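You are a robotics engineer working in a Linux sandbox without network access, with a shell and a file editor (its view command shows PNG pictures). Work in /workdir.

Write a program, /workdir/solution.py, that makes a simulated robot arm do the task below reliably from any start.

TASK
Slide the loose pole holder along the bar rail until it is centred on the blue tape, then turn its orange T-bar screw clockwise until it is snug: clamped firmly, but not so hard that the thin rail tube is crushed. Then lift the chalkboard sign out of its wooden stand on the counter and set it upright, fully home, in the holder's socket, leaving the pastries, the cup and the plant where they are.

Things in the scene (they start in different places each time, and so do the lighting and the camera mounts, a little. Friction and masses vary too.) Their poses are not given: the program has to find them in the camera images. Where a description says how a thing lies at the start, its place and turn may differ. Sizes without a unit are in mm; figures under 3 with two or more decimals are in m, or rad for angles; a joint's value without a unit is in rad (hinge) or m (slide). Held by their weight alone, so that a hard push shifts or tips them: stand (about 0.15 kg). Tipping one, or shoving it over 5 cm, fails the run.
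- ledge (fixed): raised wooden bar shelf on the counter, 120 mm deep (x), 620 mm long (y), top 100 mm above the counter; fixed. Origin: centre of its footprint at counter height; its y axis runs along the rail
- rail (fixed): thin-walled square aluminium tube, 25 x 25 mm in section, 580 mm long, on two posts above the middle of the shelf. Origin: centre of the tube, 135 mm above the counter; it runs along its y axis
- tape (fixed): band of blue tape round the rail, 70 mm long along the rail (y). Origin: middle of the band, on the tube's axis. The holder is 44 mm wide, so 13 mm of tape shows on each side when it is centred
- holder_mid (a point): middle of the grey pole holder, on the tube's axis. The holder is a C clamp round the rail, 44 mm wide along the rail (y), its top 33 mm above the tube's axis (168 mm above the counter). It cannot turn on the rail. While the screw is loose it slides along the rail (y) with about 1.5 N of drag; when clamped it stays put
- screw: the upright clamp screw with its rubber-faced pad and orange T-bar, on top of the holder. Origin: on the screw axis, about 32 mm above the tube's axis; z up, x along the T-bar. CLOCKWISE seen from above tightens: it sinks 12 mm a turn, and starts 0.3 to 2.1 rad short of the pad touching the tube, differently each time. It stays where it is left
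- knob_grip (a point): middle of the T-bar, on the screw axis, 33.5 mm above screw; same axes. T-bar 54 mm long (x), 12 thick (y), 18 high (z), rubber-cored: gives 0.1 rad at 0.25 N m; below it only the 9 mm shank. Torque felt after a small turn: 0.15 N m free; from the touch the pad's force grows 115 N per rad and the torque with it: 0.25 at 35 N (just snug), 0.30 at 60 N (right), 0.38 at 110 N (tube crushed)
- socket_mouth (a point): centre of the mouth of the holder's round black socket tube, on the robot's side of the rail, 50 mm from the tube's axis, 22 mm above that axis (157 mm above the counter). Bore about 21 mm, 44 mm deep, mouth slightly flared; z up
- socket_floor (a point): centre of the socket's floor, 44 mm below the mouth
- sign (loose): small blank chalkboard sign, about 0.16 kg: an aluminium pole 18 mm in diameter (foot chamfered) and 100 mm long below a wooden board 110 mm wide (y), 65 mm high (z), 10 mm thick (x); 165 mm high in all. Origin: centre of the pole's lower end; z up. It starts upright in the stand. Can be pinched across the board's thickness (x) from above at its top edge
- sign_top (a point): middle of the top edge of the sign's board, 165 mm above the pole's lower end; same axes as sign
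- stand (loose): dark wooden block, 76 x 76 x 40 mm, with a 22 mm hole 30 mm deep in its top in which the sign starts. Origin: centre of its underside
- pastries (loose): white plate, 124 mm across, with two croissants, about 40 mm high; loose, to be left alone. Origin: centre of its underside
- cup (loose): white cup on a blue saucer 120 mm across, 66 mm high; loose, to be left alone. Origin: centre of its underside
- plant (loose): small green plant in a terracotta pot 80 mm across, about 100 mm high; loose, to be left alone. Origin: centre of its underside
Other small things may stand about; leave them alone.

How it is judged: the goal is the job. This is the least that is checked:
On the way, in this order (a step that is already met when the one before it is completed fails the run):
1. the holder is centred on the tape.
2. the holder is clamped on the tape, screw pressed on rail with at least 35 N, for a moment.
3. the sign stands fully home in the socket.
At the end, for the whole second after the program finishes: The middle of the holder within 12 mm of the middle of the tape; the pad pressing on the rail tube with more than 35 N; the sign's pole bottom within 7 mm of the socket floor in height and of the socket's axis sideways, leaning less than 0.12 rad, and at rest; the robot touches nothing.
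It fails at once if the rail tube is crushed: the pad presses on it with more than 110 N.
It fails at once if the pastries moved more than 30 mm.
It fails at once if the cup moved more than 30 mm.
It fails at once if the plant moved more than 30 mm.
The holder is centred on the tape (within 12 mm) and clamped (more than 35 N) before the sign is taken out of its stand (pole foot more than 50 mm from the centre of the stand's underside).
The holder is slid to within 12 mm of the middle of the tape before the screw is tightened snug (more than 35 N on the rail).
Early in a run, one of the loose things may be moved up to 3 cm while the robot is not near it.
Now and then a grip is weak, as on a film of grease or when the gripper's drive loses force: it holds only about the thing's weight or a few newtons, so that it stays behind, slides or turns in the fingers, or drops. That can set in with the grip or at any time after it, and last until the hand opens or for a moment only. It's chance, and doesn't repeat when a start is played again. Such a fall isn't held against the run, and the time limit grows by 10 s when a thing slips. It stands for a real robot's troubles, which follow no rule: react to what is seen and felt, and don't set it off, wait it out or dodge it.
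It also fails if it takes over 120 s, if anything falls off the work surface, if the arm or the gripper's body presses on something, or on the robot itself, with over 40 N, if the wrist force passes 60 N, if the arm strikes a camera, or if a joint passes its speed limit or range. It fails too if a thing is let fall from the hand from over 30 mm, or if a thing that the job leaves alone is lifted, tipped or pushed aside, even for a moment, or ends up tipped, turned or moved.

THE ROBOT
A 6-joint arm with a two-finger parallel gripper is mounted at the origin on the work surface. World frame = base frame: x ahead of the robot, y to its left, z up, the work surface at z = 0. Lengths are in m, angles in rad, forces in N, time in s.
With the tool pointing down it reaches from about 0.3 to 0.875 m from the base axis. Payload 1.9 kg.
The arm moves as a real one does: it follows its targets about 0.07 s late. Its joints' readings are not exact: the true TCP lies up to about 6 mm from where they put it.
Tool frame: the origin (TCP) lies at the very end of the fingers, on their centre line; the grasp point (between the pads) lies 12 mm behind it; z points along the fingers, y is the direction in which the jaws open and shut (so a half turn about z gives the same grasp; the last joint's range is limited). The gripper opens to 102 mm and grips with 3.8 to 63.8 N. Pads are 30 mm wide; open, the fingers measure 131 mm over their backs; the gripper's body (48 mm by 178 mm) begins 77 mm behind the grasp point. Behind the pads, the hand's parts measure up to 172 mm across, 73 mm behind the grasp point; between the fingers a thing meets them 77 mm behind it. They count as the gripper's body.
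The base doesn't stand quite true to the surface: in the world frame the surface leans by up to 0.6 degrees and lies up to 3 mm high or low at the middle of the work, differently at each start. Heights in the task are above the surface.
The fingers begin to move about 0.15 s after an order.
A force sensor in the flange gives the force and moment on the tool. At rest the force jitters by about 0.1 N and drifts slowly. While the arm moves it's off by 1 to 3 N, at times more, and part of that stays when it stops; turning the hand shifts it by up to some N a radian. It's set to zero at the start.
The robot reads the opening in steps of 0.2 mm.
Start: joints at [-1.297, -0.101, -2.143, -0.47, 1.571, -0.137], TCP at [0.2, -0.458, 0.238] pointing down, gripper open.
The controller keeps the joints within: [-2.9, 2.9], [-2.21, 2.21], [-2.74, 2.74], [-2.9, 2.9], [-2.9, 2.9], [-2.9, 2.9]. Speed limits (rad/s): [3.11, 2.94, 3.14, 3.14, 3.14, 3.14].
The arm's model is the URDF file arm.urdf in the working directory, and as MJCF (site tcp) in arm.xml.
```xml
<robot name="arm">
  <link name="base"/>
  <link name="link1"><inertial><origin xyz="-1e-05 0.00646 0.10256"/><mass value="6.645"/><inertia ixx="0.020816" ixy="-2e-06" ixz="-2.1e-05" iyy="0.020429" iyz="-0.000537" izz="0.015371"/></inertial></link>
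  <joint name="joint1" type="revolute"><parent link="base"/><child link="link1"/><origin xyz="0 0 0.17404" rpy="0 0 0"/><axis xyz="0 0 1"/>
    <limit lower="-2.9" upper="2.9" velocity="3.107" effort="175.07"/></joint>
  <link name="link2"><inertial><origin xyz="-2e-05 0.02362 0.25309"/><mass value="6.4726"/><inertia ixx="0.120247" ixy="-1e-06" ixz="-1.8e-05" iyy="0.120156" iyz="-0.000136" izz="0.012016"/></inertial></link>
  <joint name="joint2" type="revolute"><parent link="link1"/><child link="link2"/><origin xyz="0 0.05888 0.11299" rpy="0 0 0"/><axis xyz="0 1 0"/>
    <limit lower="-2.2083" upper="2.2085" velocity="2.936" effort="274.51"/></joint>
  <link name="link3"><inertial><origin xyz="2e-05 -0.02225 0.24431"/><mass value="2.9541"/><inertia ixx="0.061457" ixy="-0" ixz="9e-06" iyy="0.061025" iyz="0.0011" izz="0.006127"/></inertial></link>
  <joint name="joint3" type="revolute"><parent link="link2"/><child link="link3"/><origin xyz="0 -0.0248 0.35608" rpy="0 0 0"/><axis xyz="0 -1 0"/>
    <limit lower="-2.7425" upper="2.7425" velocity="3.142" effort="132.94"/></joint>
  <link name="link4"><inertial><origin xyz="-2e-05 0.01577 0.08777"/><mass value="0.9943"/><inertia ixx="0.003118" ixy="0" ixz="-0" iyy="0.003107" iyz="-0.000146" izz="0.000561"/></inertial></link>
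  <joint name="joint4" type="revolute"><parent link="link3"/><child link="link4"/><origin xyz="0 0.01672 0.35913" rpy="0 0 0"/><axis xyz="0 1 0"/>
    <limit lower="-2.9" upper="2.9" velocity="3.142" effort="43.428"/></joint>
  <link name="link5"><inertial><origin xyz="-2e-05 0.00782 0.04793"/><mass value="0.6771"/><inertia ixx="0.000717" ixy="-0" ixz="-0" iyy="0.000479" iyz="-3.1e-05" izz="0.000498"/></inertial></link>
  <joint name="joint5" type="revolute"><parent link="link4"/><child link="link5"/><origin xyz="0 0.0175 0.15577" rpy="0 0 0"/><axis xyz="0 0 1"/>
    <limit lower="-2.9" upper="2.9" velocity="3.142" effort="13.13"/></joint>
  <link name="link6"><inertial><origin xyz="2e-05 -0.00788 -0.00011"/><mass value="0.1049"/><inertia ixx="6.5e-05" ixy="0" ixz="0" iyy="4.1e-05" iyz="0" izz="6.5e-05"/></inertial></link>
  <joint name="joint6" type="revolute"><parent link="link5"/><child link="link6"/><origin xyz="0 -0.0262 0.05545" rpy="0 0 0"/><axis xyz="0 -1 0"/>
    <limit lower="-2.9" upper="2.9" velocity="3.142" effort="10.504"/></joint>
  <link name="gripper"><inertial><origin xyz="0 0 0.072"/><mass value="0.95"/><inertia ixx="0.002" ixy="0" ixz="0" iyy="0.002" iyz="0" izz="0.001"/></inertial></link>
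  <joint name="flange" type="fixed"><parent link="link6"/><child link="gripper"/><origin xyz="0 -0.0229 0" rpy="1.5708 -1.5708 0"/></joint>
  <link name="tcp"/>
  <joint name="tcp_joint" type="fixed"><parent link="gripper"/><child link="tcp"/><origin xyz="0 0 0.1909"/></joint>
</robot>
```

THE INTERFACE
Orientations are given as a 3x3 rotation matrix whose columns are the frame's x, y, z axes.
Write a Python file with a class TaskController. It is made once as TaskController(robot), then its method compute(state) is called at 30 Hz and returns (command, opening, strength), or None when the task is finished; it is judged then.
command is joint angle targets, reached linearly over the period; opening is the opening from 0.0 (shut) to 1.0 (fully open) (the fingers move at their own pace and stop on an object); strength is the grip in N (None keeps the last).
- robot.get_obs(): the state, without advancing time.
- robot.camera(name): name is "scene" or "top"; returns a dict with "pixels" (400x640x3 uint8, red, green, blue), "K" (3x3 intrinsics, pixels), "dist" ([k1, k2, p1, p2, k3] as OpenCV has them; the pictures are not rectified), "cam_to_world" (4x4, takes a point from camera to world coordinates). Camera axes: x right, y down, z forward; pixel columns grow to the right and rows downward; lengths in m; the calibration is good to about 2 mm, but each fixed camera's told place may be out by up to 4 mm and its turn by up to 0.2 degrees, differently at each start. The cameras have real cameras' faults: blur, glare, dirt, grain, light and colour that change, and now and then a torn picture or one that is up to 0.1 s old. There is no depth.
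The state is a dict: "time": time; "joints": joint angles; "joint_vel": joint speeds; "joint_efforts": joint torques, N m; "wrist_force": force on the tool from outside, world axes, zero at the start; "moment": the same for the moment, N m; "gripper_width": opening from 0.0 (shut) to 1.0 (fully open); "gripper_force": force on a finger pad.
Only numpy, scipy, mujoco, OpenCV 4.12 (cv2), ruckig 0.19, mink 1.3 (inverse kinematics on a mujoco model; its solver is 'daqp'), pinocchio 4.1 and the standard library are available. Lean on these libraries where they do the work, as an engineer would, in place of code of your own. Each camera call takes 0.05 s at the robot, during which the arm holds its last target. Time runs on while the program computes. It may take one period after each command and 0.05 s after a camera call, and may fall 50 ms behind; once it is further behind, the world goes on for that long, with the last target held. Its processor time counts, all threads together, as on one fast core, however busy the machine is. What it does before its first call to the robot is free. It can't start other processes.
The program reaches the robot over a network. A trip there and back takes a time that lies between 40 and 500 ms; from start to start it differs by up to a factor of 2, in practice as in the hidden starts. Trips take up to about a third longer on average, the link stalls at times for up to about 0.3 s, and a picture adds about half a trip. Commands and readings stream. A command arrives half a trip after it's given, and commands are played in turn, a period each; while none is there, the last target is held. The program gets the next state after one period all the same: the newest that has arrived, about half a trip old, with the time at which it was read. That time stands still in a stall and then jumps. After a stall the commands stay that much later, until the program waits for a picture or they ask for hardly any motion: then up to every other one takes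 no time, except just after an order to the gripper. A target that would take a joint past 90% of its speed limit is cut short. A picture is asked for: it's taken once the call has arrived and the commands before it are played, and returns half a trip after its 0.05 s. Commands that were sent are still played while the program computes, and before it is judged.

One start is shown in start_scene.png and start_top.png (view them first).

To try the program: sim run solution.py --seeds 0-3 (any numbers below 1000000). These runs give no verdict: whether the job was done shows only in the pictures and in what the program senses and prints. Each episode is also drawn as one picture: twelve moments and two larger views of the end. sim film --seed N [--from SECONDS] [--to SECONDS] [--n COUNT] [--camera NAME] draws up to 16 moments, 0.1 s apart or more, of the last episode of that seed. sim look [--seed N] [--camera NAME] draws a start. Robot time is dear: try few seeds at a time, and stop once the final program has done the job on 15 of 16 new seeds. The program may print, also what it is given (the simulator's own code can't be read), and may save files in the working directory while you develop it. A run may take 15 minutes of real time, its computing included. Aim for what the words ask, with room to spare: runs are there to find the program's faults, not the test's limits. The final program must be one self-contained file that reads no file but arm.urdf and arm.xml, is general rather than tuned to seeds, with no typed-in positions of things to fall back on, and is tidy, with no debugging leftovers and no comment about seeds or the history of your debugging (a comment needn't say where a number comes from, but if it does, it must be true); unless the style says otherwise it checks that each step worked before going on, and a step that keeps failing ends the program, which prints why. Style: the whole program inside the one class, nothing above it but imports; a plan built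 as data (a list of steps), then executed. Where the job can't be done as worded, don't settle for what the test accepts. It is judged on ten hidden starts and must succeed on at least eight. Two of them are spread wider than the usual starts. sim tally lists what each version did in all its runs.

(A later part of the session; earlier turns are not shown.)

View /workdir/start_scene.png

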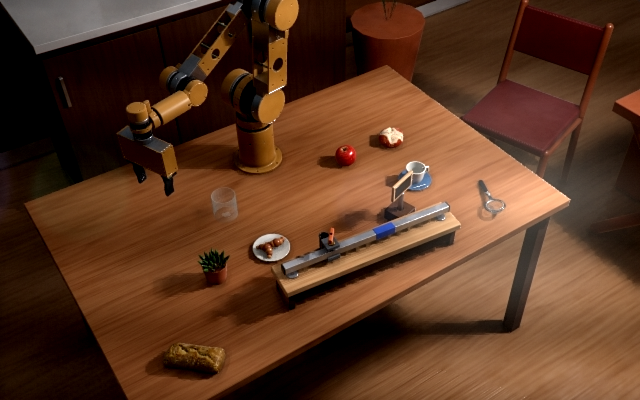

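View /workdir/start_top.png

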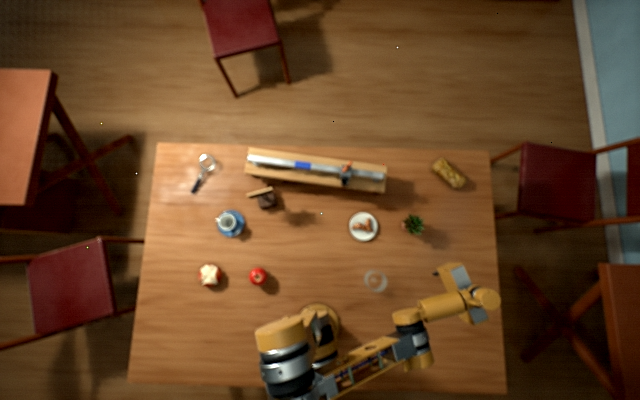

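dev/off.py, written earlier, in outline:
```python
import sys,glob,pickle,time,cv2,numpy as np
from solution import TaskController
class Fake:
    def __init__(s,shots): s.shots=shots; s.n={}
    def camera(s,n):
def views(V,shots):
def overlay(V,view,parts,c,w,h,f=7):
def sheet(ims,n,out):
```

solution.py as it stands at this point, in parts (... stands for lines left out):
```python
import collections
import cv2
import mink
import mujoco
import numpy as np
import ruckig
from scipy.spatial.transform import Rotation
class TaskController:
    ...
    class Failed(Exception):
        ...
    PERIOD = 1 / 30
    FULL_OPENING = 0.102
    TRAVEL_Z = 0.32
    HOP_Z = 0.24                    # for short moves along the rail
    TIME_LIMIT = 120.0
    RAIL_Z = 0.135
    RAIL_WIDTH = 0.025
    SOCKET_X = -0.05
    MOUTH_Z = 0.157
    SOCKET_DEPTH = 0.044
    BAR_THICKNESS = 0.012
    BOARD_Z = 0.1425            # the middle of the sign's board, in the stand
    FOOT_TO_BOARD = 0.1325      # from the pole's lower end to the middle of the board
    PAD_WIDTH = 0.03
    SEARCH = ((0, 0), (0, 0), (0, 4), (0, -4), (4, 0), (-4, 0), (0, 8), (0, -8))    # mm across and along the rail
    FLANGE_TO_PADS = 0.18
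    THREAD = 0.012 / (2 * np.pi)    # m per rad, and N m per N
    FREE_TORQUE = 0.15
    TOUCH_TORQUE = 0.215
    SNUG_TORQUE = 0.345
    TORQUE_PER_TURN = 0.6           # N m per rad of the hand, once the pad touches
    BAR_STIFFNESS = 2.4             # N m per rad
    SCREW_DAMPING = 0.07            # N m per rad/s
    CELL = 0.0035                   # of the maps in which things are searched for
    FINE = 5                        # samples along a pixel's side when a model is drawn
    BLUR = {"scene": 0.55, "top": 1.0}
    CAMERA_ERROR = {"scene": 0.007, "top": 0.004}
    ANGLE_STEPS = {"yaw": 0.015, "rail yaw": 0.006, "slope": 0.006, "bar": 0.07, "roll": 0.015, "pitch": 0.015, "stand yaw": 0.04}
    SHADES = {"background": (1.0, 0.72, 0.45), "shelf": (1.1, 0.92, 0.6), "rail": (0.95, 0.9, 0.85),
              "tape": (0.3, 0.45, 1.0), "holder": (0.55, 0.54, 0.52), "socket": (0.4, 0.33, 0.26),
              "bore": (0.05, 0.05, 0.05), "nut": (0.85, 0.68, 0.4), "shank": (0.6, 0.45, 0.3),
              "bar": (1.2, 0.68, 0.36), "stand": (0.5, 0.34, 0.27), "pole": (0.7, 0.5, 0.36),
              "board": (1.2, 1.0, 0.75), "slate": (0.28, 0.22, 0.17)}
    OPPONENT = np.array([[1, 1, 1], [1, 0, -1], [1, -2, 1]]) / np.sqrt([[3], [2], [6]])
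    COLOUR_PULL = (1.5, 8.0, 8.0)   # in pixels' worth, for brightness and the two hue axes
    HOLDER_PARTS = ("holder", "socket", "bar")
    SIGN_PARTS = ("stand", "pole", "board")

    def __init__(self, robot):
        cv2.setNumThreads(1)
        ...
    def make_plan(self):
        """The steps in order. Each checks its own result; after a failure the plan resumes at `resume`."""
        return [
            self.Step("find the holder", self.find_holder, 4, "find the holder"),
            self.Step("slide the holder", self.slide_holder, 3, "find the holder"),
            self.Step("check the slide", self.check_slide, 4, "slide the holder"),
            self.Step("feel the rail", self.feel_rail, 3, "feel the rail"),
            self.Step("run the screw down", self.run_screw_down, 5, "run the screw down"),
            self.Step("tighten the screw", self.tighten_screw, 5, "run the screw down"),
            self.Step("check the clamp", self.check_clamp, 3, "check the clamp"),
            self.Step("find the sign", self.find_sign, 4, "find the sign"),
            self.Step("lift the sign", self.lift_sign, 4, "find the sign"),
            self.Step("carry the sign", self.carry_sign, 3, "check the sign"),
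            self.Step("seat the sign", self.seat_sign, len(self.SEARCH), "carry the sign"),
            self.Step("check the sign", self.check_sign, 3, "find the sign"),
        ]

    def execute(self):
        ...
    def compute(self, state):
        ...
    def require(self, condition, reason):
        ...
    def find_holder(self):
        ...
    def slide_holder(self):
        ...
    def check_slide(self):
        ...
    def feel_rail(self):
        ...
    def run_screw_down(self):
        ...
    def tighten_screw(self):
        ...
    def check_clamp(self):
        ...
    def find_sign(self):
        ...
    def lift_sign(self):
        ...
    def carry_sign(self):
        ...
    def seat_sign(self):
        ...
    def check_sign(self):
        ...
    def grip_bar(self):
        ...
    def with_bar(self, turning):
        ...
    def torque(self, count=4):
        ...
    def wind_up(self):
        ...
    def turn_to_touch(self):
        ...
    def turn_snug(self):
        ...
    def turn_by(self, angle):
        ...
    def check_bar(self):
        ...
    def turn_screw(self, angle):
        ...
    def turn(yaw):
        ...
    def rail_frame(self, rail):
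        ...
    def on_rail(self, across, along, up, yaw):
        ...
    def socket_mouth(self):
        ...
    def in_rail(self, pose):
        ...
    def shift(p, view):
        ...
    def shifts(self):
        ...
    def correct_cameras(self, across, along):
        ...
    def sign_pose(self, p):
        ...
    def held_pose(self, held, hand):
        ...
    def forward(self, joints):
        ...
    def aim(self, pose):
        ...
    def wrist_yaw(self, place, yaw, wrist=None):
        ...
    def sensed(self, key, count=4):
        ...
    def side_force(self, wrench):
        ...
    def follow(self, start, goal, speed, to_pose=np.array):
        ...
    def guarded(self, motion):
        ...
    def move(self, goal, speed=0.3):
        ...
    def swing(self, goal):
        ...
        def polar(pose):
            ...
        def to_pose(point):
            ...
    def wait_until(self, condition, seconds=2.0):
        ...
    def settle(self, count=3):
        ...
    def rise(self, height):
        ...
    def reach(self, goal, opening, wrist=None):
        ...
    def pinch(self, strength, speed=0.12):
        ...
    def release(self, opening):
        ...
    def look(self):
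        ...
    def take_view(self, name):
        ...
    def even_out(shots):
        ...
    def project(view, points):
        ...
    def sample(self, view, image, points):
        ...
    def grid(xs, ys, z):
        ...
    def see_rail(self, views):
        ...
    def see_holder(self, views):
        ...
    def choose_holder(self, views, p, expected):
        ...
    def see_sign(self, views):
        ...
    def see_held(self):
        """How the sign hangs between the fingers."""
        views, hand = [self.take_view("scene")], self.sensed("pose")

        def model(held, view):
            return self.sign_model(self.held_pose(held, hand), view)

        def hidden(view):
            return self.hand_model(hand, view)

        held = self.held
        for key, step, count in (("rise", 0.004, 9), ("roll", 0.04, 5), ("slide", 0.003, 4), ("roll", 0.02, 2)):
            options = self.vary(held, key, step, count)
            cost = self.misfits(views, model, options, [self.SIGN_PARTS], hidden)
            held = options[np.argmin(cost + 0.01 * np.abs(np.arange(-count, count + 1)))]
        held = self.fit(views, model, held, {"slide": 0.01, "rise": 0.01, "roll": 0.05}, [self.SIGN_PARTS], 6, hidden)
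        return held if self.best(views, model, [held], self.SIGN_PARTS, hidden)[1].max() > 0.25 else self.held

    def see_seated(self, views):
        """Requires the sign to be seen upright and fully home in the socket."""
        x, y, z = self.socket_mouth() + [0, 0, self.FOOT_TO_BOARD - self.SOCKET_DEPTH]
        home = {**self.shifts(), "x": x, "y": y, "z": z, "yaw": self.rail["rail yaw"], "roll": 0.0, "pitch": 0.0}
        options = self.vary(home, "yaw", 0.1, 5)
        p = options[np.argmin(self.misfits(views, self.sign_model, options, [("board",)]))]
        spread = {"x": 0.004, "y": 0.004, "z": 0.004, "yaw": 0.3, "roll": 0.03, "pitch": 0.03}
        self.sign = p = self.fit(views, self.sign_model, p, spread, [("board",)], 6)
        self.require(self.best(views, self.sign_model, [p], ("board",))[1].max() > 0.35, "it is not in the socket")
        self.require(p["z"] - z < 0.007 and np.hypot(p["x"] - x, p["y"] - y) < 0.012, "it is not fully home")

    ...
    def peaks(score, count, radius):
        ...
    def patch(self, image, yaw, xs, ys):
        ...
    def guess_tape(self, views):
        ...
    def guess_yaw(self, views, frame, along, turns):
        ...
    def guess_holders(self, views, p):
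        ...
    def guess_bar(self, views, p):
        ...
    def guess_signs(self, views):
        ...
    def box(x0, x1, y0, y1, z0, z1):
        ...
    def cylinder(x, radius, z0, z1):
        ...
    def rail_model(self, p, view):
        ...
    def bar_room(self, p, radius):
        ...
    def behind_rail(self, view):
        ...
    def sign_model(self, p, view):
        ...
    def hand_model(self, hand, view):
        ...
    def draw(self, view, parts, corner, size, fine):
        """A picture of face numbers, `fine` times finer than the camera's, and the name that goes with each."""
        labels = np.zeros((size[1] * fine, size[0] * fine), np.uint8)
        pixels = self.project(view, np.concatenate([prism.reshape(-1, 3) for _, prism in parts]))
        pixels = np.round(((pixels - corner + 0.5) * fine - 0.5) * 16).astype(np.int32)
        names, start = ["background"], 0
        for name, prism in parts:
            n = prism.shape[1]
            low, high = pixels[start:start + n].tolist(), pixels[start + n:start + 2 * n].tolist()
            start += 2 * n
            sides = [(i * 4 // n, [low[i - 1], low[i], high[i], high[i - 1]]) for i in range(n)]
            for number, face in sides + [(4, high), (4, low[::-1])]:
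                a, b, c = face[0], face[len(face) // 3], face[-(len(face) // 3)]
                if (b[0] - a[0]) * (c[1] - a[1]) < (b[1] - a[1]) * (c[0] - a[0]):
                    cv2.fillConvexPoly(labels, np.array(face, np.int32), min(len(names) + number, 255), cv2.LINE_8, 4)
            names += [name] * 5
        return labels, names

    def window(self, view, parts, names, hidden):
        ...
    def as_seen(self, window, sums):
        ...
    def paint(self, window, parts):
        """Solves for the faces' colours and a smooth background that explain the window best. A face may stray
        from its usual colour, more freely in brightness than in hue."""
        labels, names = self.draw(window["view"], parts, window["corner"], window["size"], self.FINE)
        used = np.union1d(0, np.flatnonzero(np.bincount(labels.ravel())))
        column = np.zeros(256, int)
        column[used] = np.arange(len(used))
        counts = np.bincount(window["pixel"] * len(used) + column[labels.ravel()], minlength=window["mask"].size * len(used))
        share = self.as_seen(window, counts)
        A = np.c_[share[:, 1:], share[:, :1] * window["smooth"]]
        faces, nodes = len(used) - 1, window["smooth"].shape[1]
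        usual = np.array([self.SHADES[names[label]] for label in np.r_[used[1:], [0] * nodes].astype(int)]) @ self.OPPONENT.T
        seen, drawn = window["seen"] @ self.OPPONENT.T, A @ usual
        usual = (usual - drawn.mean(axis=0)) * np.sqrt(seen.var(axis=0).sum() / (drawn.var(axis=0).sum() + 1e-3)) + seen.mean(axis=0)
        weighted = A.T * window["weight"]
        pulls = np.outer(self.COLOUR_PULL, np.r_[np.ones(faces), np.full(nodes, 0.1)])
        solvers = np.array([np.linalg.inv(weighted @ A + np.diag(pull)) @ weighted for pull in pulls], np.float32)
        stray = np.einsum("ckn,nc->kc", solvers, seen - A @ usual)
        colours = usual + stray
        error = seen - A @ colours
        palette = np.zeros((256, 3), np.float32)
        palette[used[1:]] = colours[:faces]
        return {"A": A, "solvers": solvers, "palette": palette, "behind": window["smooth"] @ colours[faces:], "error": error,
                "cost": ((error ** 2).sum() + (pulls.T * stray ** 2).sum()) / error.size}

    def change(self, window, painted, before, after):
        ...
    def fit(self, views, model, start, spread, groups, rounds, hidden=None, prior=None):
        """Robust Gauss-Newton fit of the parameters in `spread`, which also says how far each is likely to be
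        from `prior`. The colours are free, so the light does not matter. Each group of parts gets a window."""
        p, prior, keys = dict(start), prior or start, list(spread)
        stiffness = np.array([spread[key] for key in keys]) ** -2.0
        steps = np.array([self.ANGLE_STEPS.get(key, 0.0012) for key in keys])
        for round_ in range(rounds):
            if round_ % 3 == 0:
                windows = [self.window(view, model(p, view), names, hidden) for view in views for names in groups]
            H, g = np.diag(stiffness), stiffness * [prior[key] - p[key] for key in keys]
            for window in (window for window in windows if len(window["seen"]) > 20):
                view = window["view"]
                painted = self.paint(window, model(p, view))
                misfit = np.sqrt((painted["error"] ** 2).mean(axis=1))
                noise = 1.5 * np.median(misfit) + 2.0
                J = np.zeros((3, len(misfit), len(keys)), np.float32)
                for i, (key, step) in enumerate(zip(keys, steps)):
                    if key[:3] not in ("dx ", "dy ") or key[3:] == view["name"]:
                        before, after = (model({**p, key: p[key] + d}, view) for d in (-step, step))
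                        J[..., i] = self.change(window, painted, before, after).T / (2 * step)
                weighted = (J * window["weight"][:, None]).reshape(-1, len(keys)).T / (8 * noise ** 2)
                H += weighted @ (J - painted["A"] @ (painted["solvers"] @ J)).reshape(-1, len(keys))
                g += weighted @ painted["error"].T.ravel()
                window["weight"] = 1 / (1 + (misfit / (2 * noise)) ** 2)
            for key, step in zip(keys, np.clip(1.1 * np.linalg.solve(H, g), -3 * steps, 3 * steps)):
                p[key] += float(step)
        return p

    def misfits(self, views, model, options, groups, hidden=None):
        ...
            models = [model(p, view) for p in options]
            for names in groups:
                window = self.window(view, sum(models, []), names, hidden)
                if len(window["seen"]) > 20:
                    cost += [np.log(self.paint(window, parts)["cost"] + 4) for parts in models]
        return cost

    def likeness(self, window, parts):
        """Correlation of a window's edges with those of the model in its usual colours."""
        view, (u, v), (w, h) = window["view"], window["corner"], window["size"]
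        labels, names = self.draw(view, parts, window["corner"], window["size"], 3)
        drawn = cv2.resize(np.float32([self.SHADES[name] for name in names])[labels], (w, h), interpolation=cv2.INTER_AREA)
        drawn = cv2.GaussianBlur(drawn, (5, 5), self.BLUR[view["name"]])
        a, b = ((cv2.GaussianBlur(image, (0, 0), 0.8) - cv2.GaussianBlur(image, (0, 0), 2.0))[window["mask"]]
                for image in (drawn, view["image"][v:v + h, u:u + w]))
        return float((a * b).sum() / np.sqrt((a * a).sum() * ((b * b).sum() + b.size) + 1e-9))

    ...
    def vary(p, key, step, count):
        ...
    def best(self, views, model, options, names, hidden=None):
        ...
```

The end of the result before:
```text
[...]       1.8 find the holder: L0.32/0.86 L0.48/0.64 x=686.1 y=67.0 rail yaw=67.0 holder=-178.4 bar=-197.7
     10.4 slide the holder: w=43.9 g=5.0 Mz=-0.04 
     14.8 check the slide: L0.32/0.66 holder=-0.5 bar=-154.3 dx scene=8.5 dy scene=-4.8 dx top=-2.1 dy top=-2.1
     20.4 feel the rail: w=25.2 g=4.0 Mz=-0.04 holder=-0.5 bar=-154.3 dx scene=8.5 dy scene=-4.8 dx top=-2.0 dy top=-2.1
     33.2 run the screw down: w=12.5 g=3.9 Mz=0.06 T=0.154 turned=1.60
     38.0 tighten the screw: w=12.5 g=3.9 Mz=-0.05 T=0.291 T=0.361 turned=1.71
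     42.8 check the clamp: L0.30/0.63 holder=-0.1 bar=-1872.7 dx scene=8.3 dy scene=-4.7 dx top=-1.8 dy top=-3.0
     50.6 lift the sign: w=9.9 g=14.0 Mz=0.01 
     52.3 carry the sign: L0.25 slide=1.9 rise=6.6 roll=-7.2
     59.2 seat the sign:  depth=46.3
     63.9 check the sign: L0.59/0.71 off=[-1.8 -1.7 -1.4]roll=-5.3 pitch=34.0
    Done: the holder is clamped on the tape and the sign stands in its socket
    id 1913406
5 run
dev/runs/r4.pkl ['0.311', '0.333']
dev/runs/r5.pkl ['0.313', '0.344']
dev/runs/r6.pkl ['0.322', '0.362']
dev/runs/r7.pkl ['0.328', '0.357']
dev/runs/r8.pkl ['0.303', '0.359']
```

```bash
cd /workdir; cat > dev/held.py <<'E'
import sys; sys.path.insert(0,'dev')
from off import *
ims=[]
for f in sys.argv[1:]:
    D=pickle.load(open(f,'rb')); V=TaskController(None)
    ev=[e for e in D['events'] if e[0]=='carry the sign']
    sh=[c for c in D['shots'] if c['tag']=='carry the sign'][:2]
    if not ev or not sh: continue
    V.rail=ev[0][3]; hand=sh[0]['pose']; V.history.append({'pose':hand}); V.robot=Fake(sh)
    V.best=lambda *a:(None,np.ones(1))
    out=[]
    for h0 in ((0,.006,0),(.008,.026,0),(-.006,-.01,.15)):
        V.held=dict(zip(('slide','rise','roll'),h0)); held=V.see_held(); out.append(np.round(np.array(list(held.values()))*1e3,1).tolist())
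        if len(out)==1: H=held
    v=views(V,sh)[0]
    m=lambda h,view:V.sign_model(V.held_pose(h,hand),view); hid=lambda view:V.hand_model(hand,view)
    w=V.window(v,m(H,v),V.SIGN_PARTS,hid); c=V.paint(w,m(H,v))['cost']; c0=V.paint(w,m({**H,'slide':.5},v))['cost']
    far=[]
    for dz in (.08,.15):
        h2=hand+[0,dz*1.5,0,0]; m2=V.sign_model(V.held_pose(H,h2),v); w=V.window(v,m2,V.SIGN_PARTS,None); far.append(round(V.paint(w,m({**H,'slide':.9},v))['cost']/V.paint(w,m2)['cost'],1))
    print(f,out,'ratio %.1f'%(c0/c),far)
    ims.append(overlay(V,v,m(H,v)+hid(v),hand[:3]-[0,0,.06],26,42,6))
sheet(ims,6,'dev/z.png')
E
python3 dev/held.py dev/runs/r{0,2,4,5,6,7,8,9,10,11,12,1}.pkl
python3 - <<'E'
import pickle,glob,numpy as np
for f in sorted(glob.glob('dev/runs/*')):
    L=pickle.load(open(f,'rb'))['log']
    g=[l['gripper_force'] for l in L if l['tag']=='carry the sign']; s=[l['gripper_force'] for l in L if l['tag']=='slide the holder' and l['gripper_force']>0]
    print(f,np.round([min(g),np.percentile(s,5)],1))
E
```

View /workdir/dev/z.png

```text
dev/runs/r0.pkl [[0.4, 6.8, 0.3], [0.5, 8.0, 7.6], [0.3, 6.8, 0.2]] ratio 2.8 [np.float64(0.7), np.float64(0.8)]
dev/runs/r2.pkl [[0.9, 4.9, 22.1], [0.9, 4.9, 22.7], [0.9, 5.0, 24.8]] ratio 2.3 [np.float64(0.8), np.float64(0.9)]
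dev/runs/r4.pkl [[-0.2, 6.6, 1.1], [-0.2, 6.6, 0.8], [-0.4, 7.1, 6.6]] ratio 3.8 [np.float64(0.7), np.float64(0.5)]
dev/runs/r5.pkl [[4.4, 6.8, -6.2], [4.4, 6.7, -5.1], [4.4, 6.7, -1.8]] ratio 2.2 [np.float64(1.0), np.float64(1.0)]
dev/runs/r6.pkl [[-3.5, 7.7, -4.8], [-3.4, 7.7, -4.1], [-3.5, 7.6, -6.4]] ratio 3.7 [np.float64(0.4), np.float64(1.1)]
dev/runs/r7.pkl [[-0.3, 3.7, -25.5], [-0.1, 5.6, -12.3], [-0.3, 3.5, -24.2]] ratio 1.8 [np.float64(0.8), np.float64(0.7)]
dev/runs/r8.pkl [[1.3, 8.9, -7.5], [1.3, 8.9, -6.4], [3.2, -50.1, 94.5]] ratio 2.0 [np.float64(0.5), np.float64(0.9)]
dev/runs/r9.pkl [[3.1, 6.4, -8.3], [3.1, 6.6, -9.5], [3.1, 6.5, -7.0]] ratio 2.7 [np.float64(0.4), np.float64(0.7)]
dev/runs/r10.pkl [[1.8, 9.5, 6.4], [1.8, 9.6, 6.7], [1.8, 9.6, 11.5]] ratio 3.2 [np.float64(0.4), np.float64(0.4)]
dev/runs/r11.pkl [[4.1, 2.9, -4.9], [4.2, 2.9, -7.3], [3.9, -5.9, 12.3]] ratio 2.1 [np.float64(0.9), np.float64(0.6)]
dev/runs/r12.pkl [[-10.0, 12.9, 6.2], [10.4, 69.1, -174.7], [-9.9, 14.5, 43.8]] ratio 1.6 [np.float64(0.7), np.float64(0.6)]
dev/runs/r1.pkl [[3.1, 13.8, 6.5], [3.0, 13.8, 6.9], [-3.6, -38.5, 62.3]] ratio 3.4 [np.float64(0.6), np.float64(0.4)]
dev/runs/r0.pkl [14.  5.]
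dev/runs/r1.pkl [14.   4.9]
dev/runs/r10.pkl [14.  5.]
dev/runs/r11.pkl [14.  5.]
dev/runs/r12.pkl [14.  5.]
dev/runs/r2.pkl [14.  5.]
dev/runs/r3.pkl [14.  5.]
dev/runs/r4.pkl [14.  5.]
dev/runs/r5.pkl [14.  5.]
dev/runs/r6.pkl [14.  5.]
dev/runs/r7.pkl [13.9  5. ]
dev/runs/r8.pkl [14.  5.]
dev/runs/r9.pkl [14.  5.]
```

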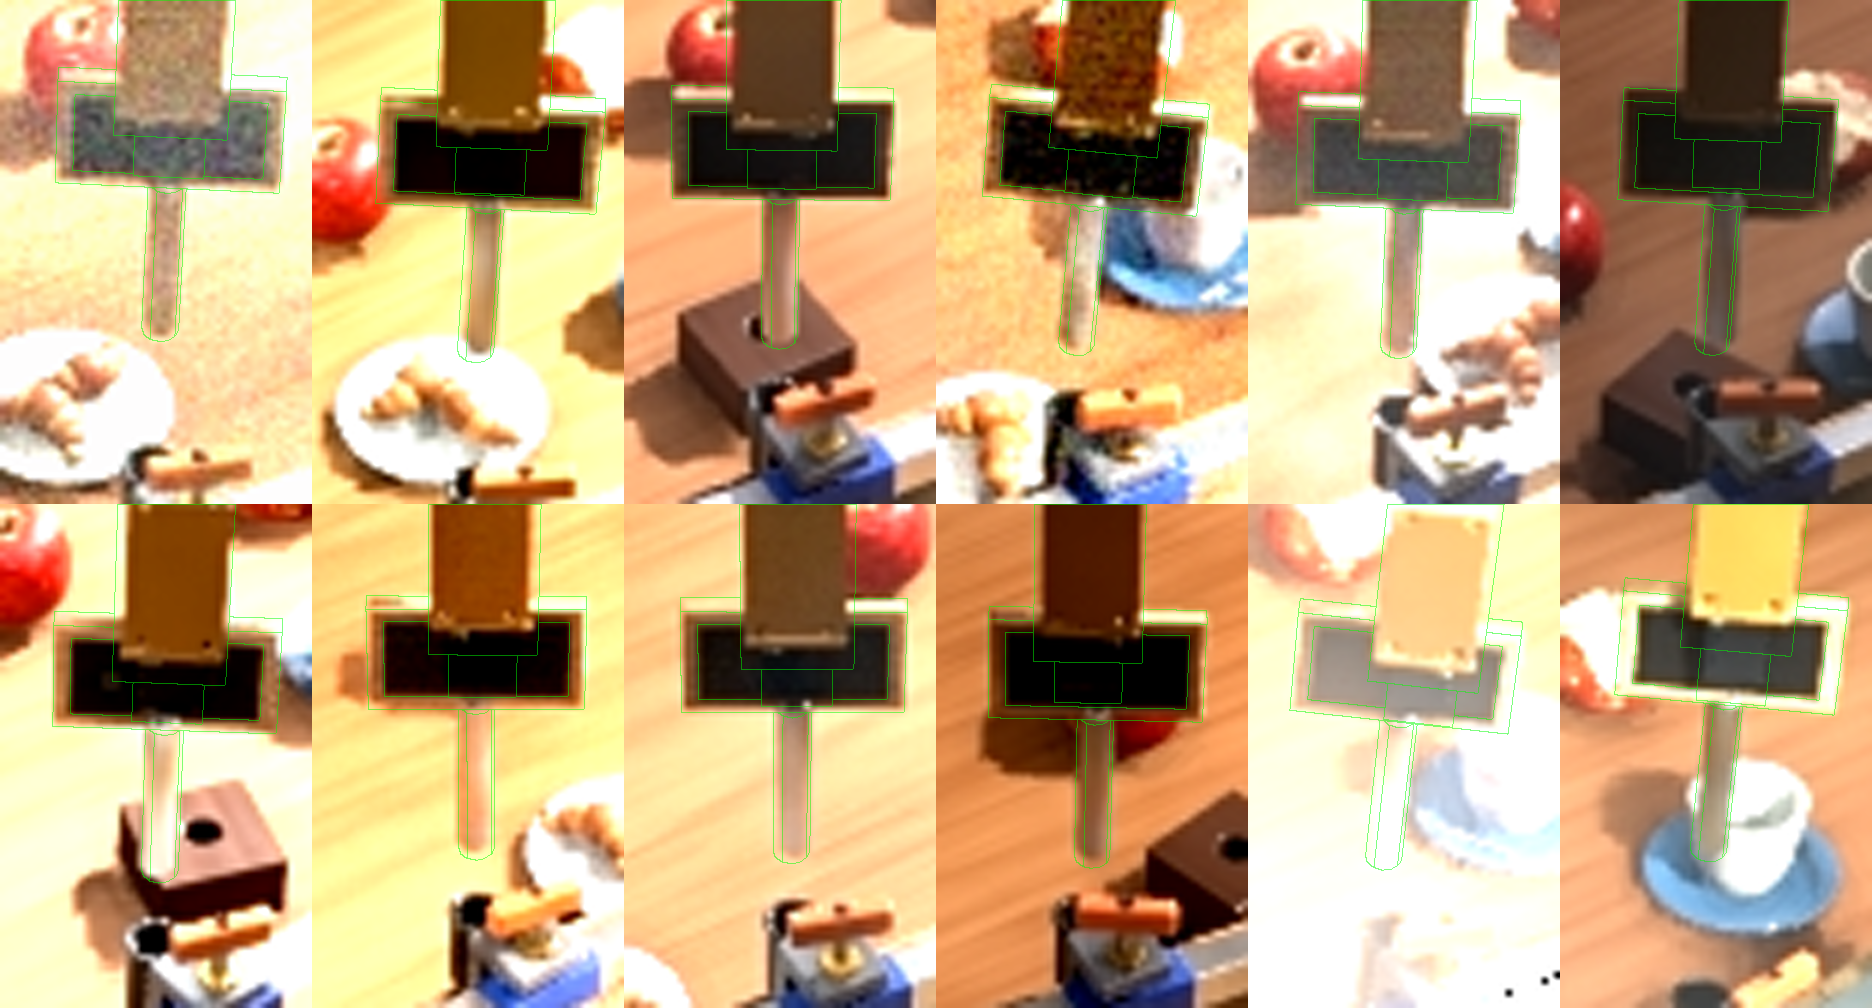

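```bash
cd /workdir; python3 - <<'E'
s=open('solution.py').read()
def rep(a,b,new):
    global s
    i=s.index(a); j=s.index(b,i); s=s[:i]+new+s[j:]
def sub(a,b):
    global s
    assert a in s,a
    s=s.replace(a,b)
sub('''finer than the camera's, and the name that goes with each."""''','''finer than the camera's, and each face's usual colour."""''')
sub('names, start = ["background"], 0','shades, start = [self.SHADES["background"]], 0')
sub("min(len(names) + number, 255)","min(len(shades) + number, 255)")
sub('''            names += [name] * 5
        return labels, names''','''            shades += [[self.SIDE_LIGHT * value for value in self.SHADES[name]]] * 4 + [self.SHADES[name]]
        return labels, shades''')
sub('labels, names = self.draw(window["view"]','labels, shades = self.draw(window["view"]')
sub('np.array([self.SHADES[names[label]] for label in np.r_[used[1:], [0] * nodes].astype(int)])','np.array(shades)[np.r_[used[1:], np.zeros(nodes, int)]]')
sub('labels, names = self.draw(view, parts, window','labels, shades = self.draw(view, parts, window')
sub('np.float32([self.SHADES[name] for name in names])[labels]','np.float32(shades)[labels]')
sub('    OPPONENT =','    SIDE_LIGHT = 0.75               # on upright faces, against level ones\n    PERCH = 0\n    OPPONENT =')
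sub('''                weighted = (J * window["weight"][:, None]).reshape(-1, len(keys)).T / (8 * noise ** 2)''','''                nc = (1.5 * np.median(np.abs(painted["error"]), axis=0) + 3.0) if self.PERCH else np.full(3, noise)
                weighted = (J * window["weight"][:, None] / nc[:, None, None] ** 2).reshape(-1, len(keys)).T / 8''')
rep('        held = self.held\n        for key','    def see_seated','''        scanned = self.held
        for first, second in ((("rise", 0.005, 7), ("slide", 0.005, 2)), (("roll", 0.05, 4), ("slide", 0.004, 1))):
            options = [option for row in self.vary(scanned, *first) for option in self.vary(row, *second)]
            scanned = options[np.argmin(self.misfits(views, model, options, [self.SIGN_PARTS], hidden))]
        found = [(1.4, self.held)]
        for start, spread, bonus in ((self.held, 0.015, 1.1), (scanned, 0.05, 1.0)):
            held = self.fit(views, model, start, {"slide": 0.01, "rise": 0.01, "roll": spread}, [self.SIGN_PARTS], 6, hidden)
            found.append((bonus * self.evidence(views[0], model(held, views[0]), self.SIGN_PARTS, hidden), held))
        self.dbg = [round(f[0], 1) for f in found]
        return max(found, key=lambda item: item[0])[1]

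''')
sub('''    def likeness(self''','''    def evidence(self, view, parts, names, hidden=None):
        """How many times better the parts explain their window than a smooth background does."""
        window = self.window(view, parts, names, hidden)
        smooth, seen = window["smooth"], window["seen"] - window["seen"].mean(axis=0)
        error = seen - smooth @ np.linalg.solve(smooth.T @ smooth + 0.15 * np.eye(smooth.shape[1]), smooth.T @ seen)
        return (np.mean(error ** 2) + 4) / (self.paint(window, parts)["cost"] + 4)

    def likeness(self''')
open('solution.py','w').write(s)
E
cat > dev/replay.py <<'E'
import sys; sys.path.insert(0,'dev')
from off import *
np.set_printoptions(suppress=True,precision=1,linewidth=220)
def run(a):
    f,opt=a
    D=pickle.load(open(f,'rb')); V=TaskController(None); V.__dict__.update(opt); V.require=lambda c,r: c or print(f,r)
    ev={}
    for e in D['events']: ev.setdefault(e[0],e)
    S=lambda t:[c for c in D['shots'] if c['tag']==t and c['time']<=ev[t][2]]
    vs=views(V,S('find the holder')); V.rail=V.see_rail(vs); L=lambda *a:V.best(vs,*a)[1]
    l=[L(V.rail_model,[V.rail],('tape',)),L(V.rail_model,[V.rail],V.HOLDER_PARTS)]
    R=ev['check the clamp'][3]; barerr=(V.rail['bar']-ev['feel the rail'][3]['bar']+1.57)%3.1416-1.57
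    V.rail=V.see_holder(views(V,S('check the slide')))
    V.rail.update(bar=R['bar'],sunk=R['sunk']); vs=views(V,S('check the clamp')); V.rail=V.see_holder(vs); l.append(L(V.rail_model,[V.rail],V.HOLDER_PARTS))
    felt=np.array([R['x'],R['y'],.135])+V.turn(R['rail yaw'])[:,1]*R['holder']; d=V.in_rail(felt); V.correct_cameras(d[0],d[1]-V.rail['holder'])
    s=V.see_sign(vs); l.append(L(V.sign_model,[s],V.SIGN_PARTS,V.behind_rail))
    sh=S('carry the sign'); V.robot=Fake(sh); V.history.append({'pose':sh[0]['pose']}); V.held=dict(slide=0,rise=.006,roll=0); h=V.see_held(); dbg=V.dbg
    g=[x['cmd'] for x in D['log'] if x['tag']=='lift the sign' and x['gripper_force']>5][0]
    yaw=g[3]-np.pi/2; dy=(np.array([s['x'],s['y'],0])-g[:3])@V.turn(yaw)[:,1]*np.sign(np.cos(yaw-(sh[0]['pose'][3]-np.pi/2))+9)
    vs=views(V,S('check the sign')); V.see_seated(vs); off=np.array([V.sign[k] for k in 'xyz'])-V.socket_mouth()-[0,0,.0885]; l.append(L(V.sign_model,[V.sign],('board',)))
    return np.r_[V.rail['holder']*1e3,(s['z']-.1425)*1e3,s['pitch']*100,(h['slide']-dy)*1e3,h['roll']*100,off*1e3,np.concatenate(l)*10,dbg[1:]]
if __name__=='__main__':
    import multiprocessing as mp
    fs=[f for f in sorted(glob.glob('dev/runs/*')) if f[9:-4] not in('r0','r1','r2','r3')]
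    for opt in eval(sys.argv[1]):
        r=np.array(mp.Pool(4).map(run,[(f,opt) for f in fs])); print(opt,'holder signz pitch slide roll off3 | likeness x5 | evid')
        if len(sys.argv)>2:
            for f,x in zip(fs,r): print(f[9:-4].ljust(5),x)
        print('mean ',r.mean(0)); print('std  ',r.std(0))
E
export OMP_NUM_THREADS=1 OPENBLAS_NUM_THREADS=1; python3 dev/replay.py "[dict(SIDE_LIGHT=1),dict(SIDE_LIGHT=.75),dict(SIDE_LIGHT=.6),dict(SIDE_LIGHT=.75,PERCH=1)]" v
```

```text
multiprocessing.pool.RemoteTraceback: 
"""
Traceback (most recent call last):
  File "/workdir/dev/replay.py", line 17, in run
    sh=S('carry the sign'); V.robot=Fake(sh); V.history.append({'pose':sh[0]['pose']}); V.held=dict(slide=0,rise=.006,roll=0); h=V.see_held(); dbg=V.dbg
                                                                                                                                 ~~~~~~~~~~^^
  File "/workdir/solution.py", line 655, in see_held
    scanned = options[np.argmin(self.misfits(views, model, options, [self.SIGN_PARTS], hidden))]
                                ~~~~~~~~~~~~^^^^^^^^^^^^^^^^^^^^^^^^^^^^^^^^^^^^^^^^^^^^^^^^^^
  File "/workdir/solution.py", line 960, in misfits
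    window = self.window(view, sum(models, []), names, hidden)
  File "/workdir/solution.py", line 876, in window
    mask &= cv2.dilate(self.draw(view, hidden(view), corner, size, 1)[0], np.ones((3, 3))) == 0
                       ~~~~~~~~~^^^^^^^^^^^^^^^^^^^^^^^^^^^^^^^^^^^^^
  File "/workdir/solution.py", line 863, in draw
    shades += [[self.SIDE_LIGHT * value for value in self.SHADES[name]]] * 4 + [self.SHADES[name]]
                                                     ~~~~~~~~~~~^^^^^^
KeyError: 'hand'
"""

The above exception was the direct cause of the following exception:

Traceback (most recent call last):
  File "/workdir/dev/replay.py", line 26, in <module>
    r=np.array(mp.Pool(4).map(run,[(f,opt) for f in fs])); print(opt,'holder signz pitch slide roll off3 | likeness x5 | evid')
               ~~~~~~~~~~~~~~^^^^^^^^^^^^^^^^^^^^^^^^^^^
KeyError: 'hand'
```

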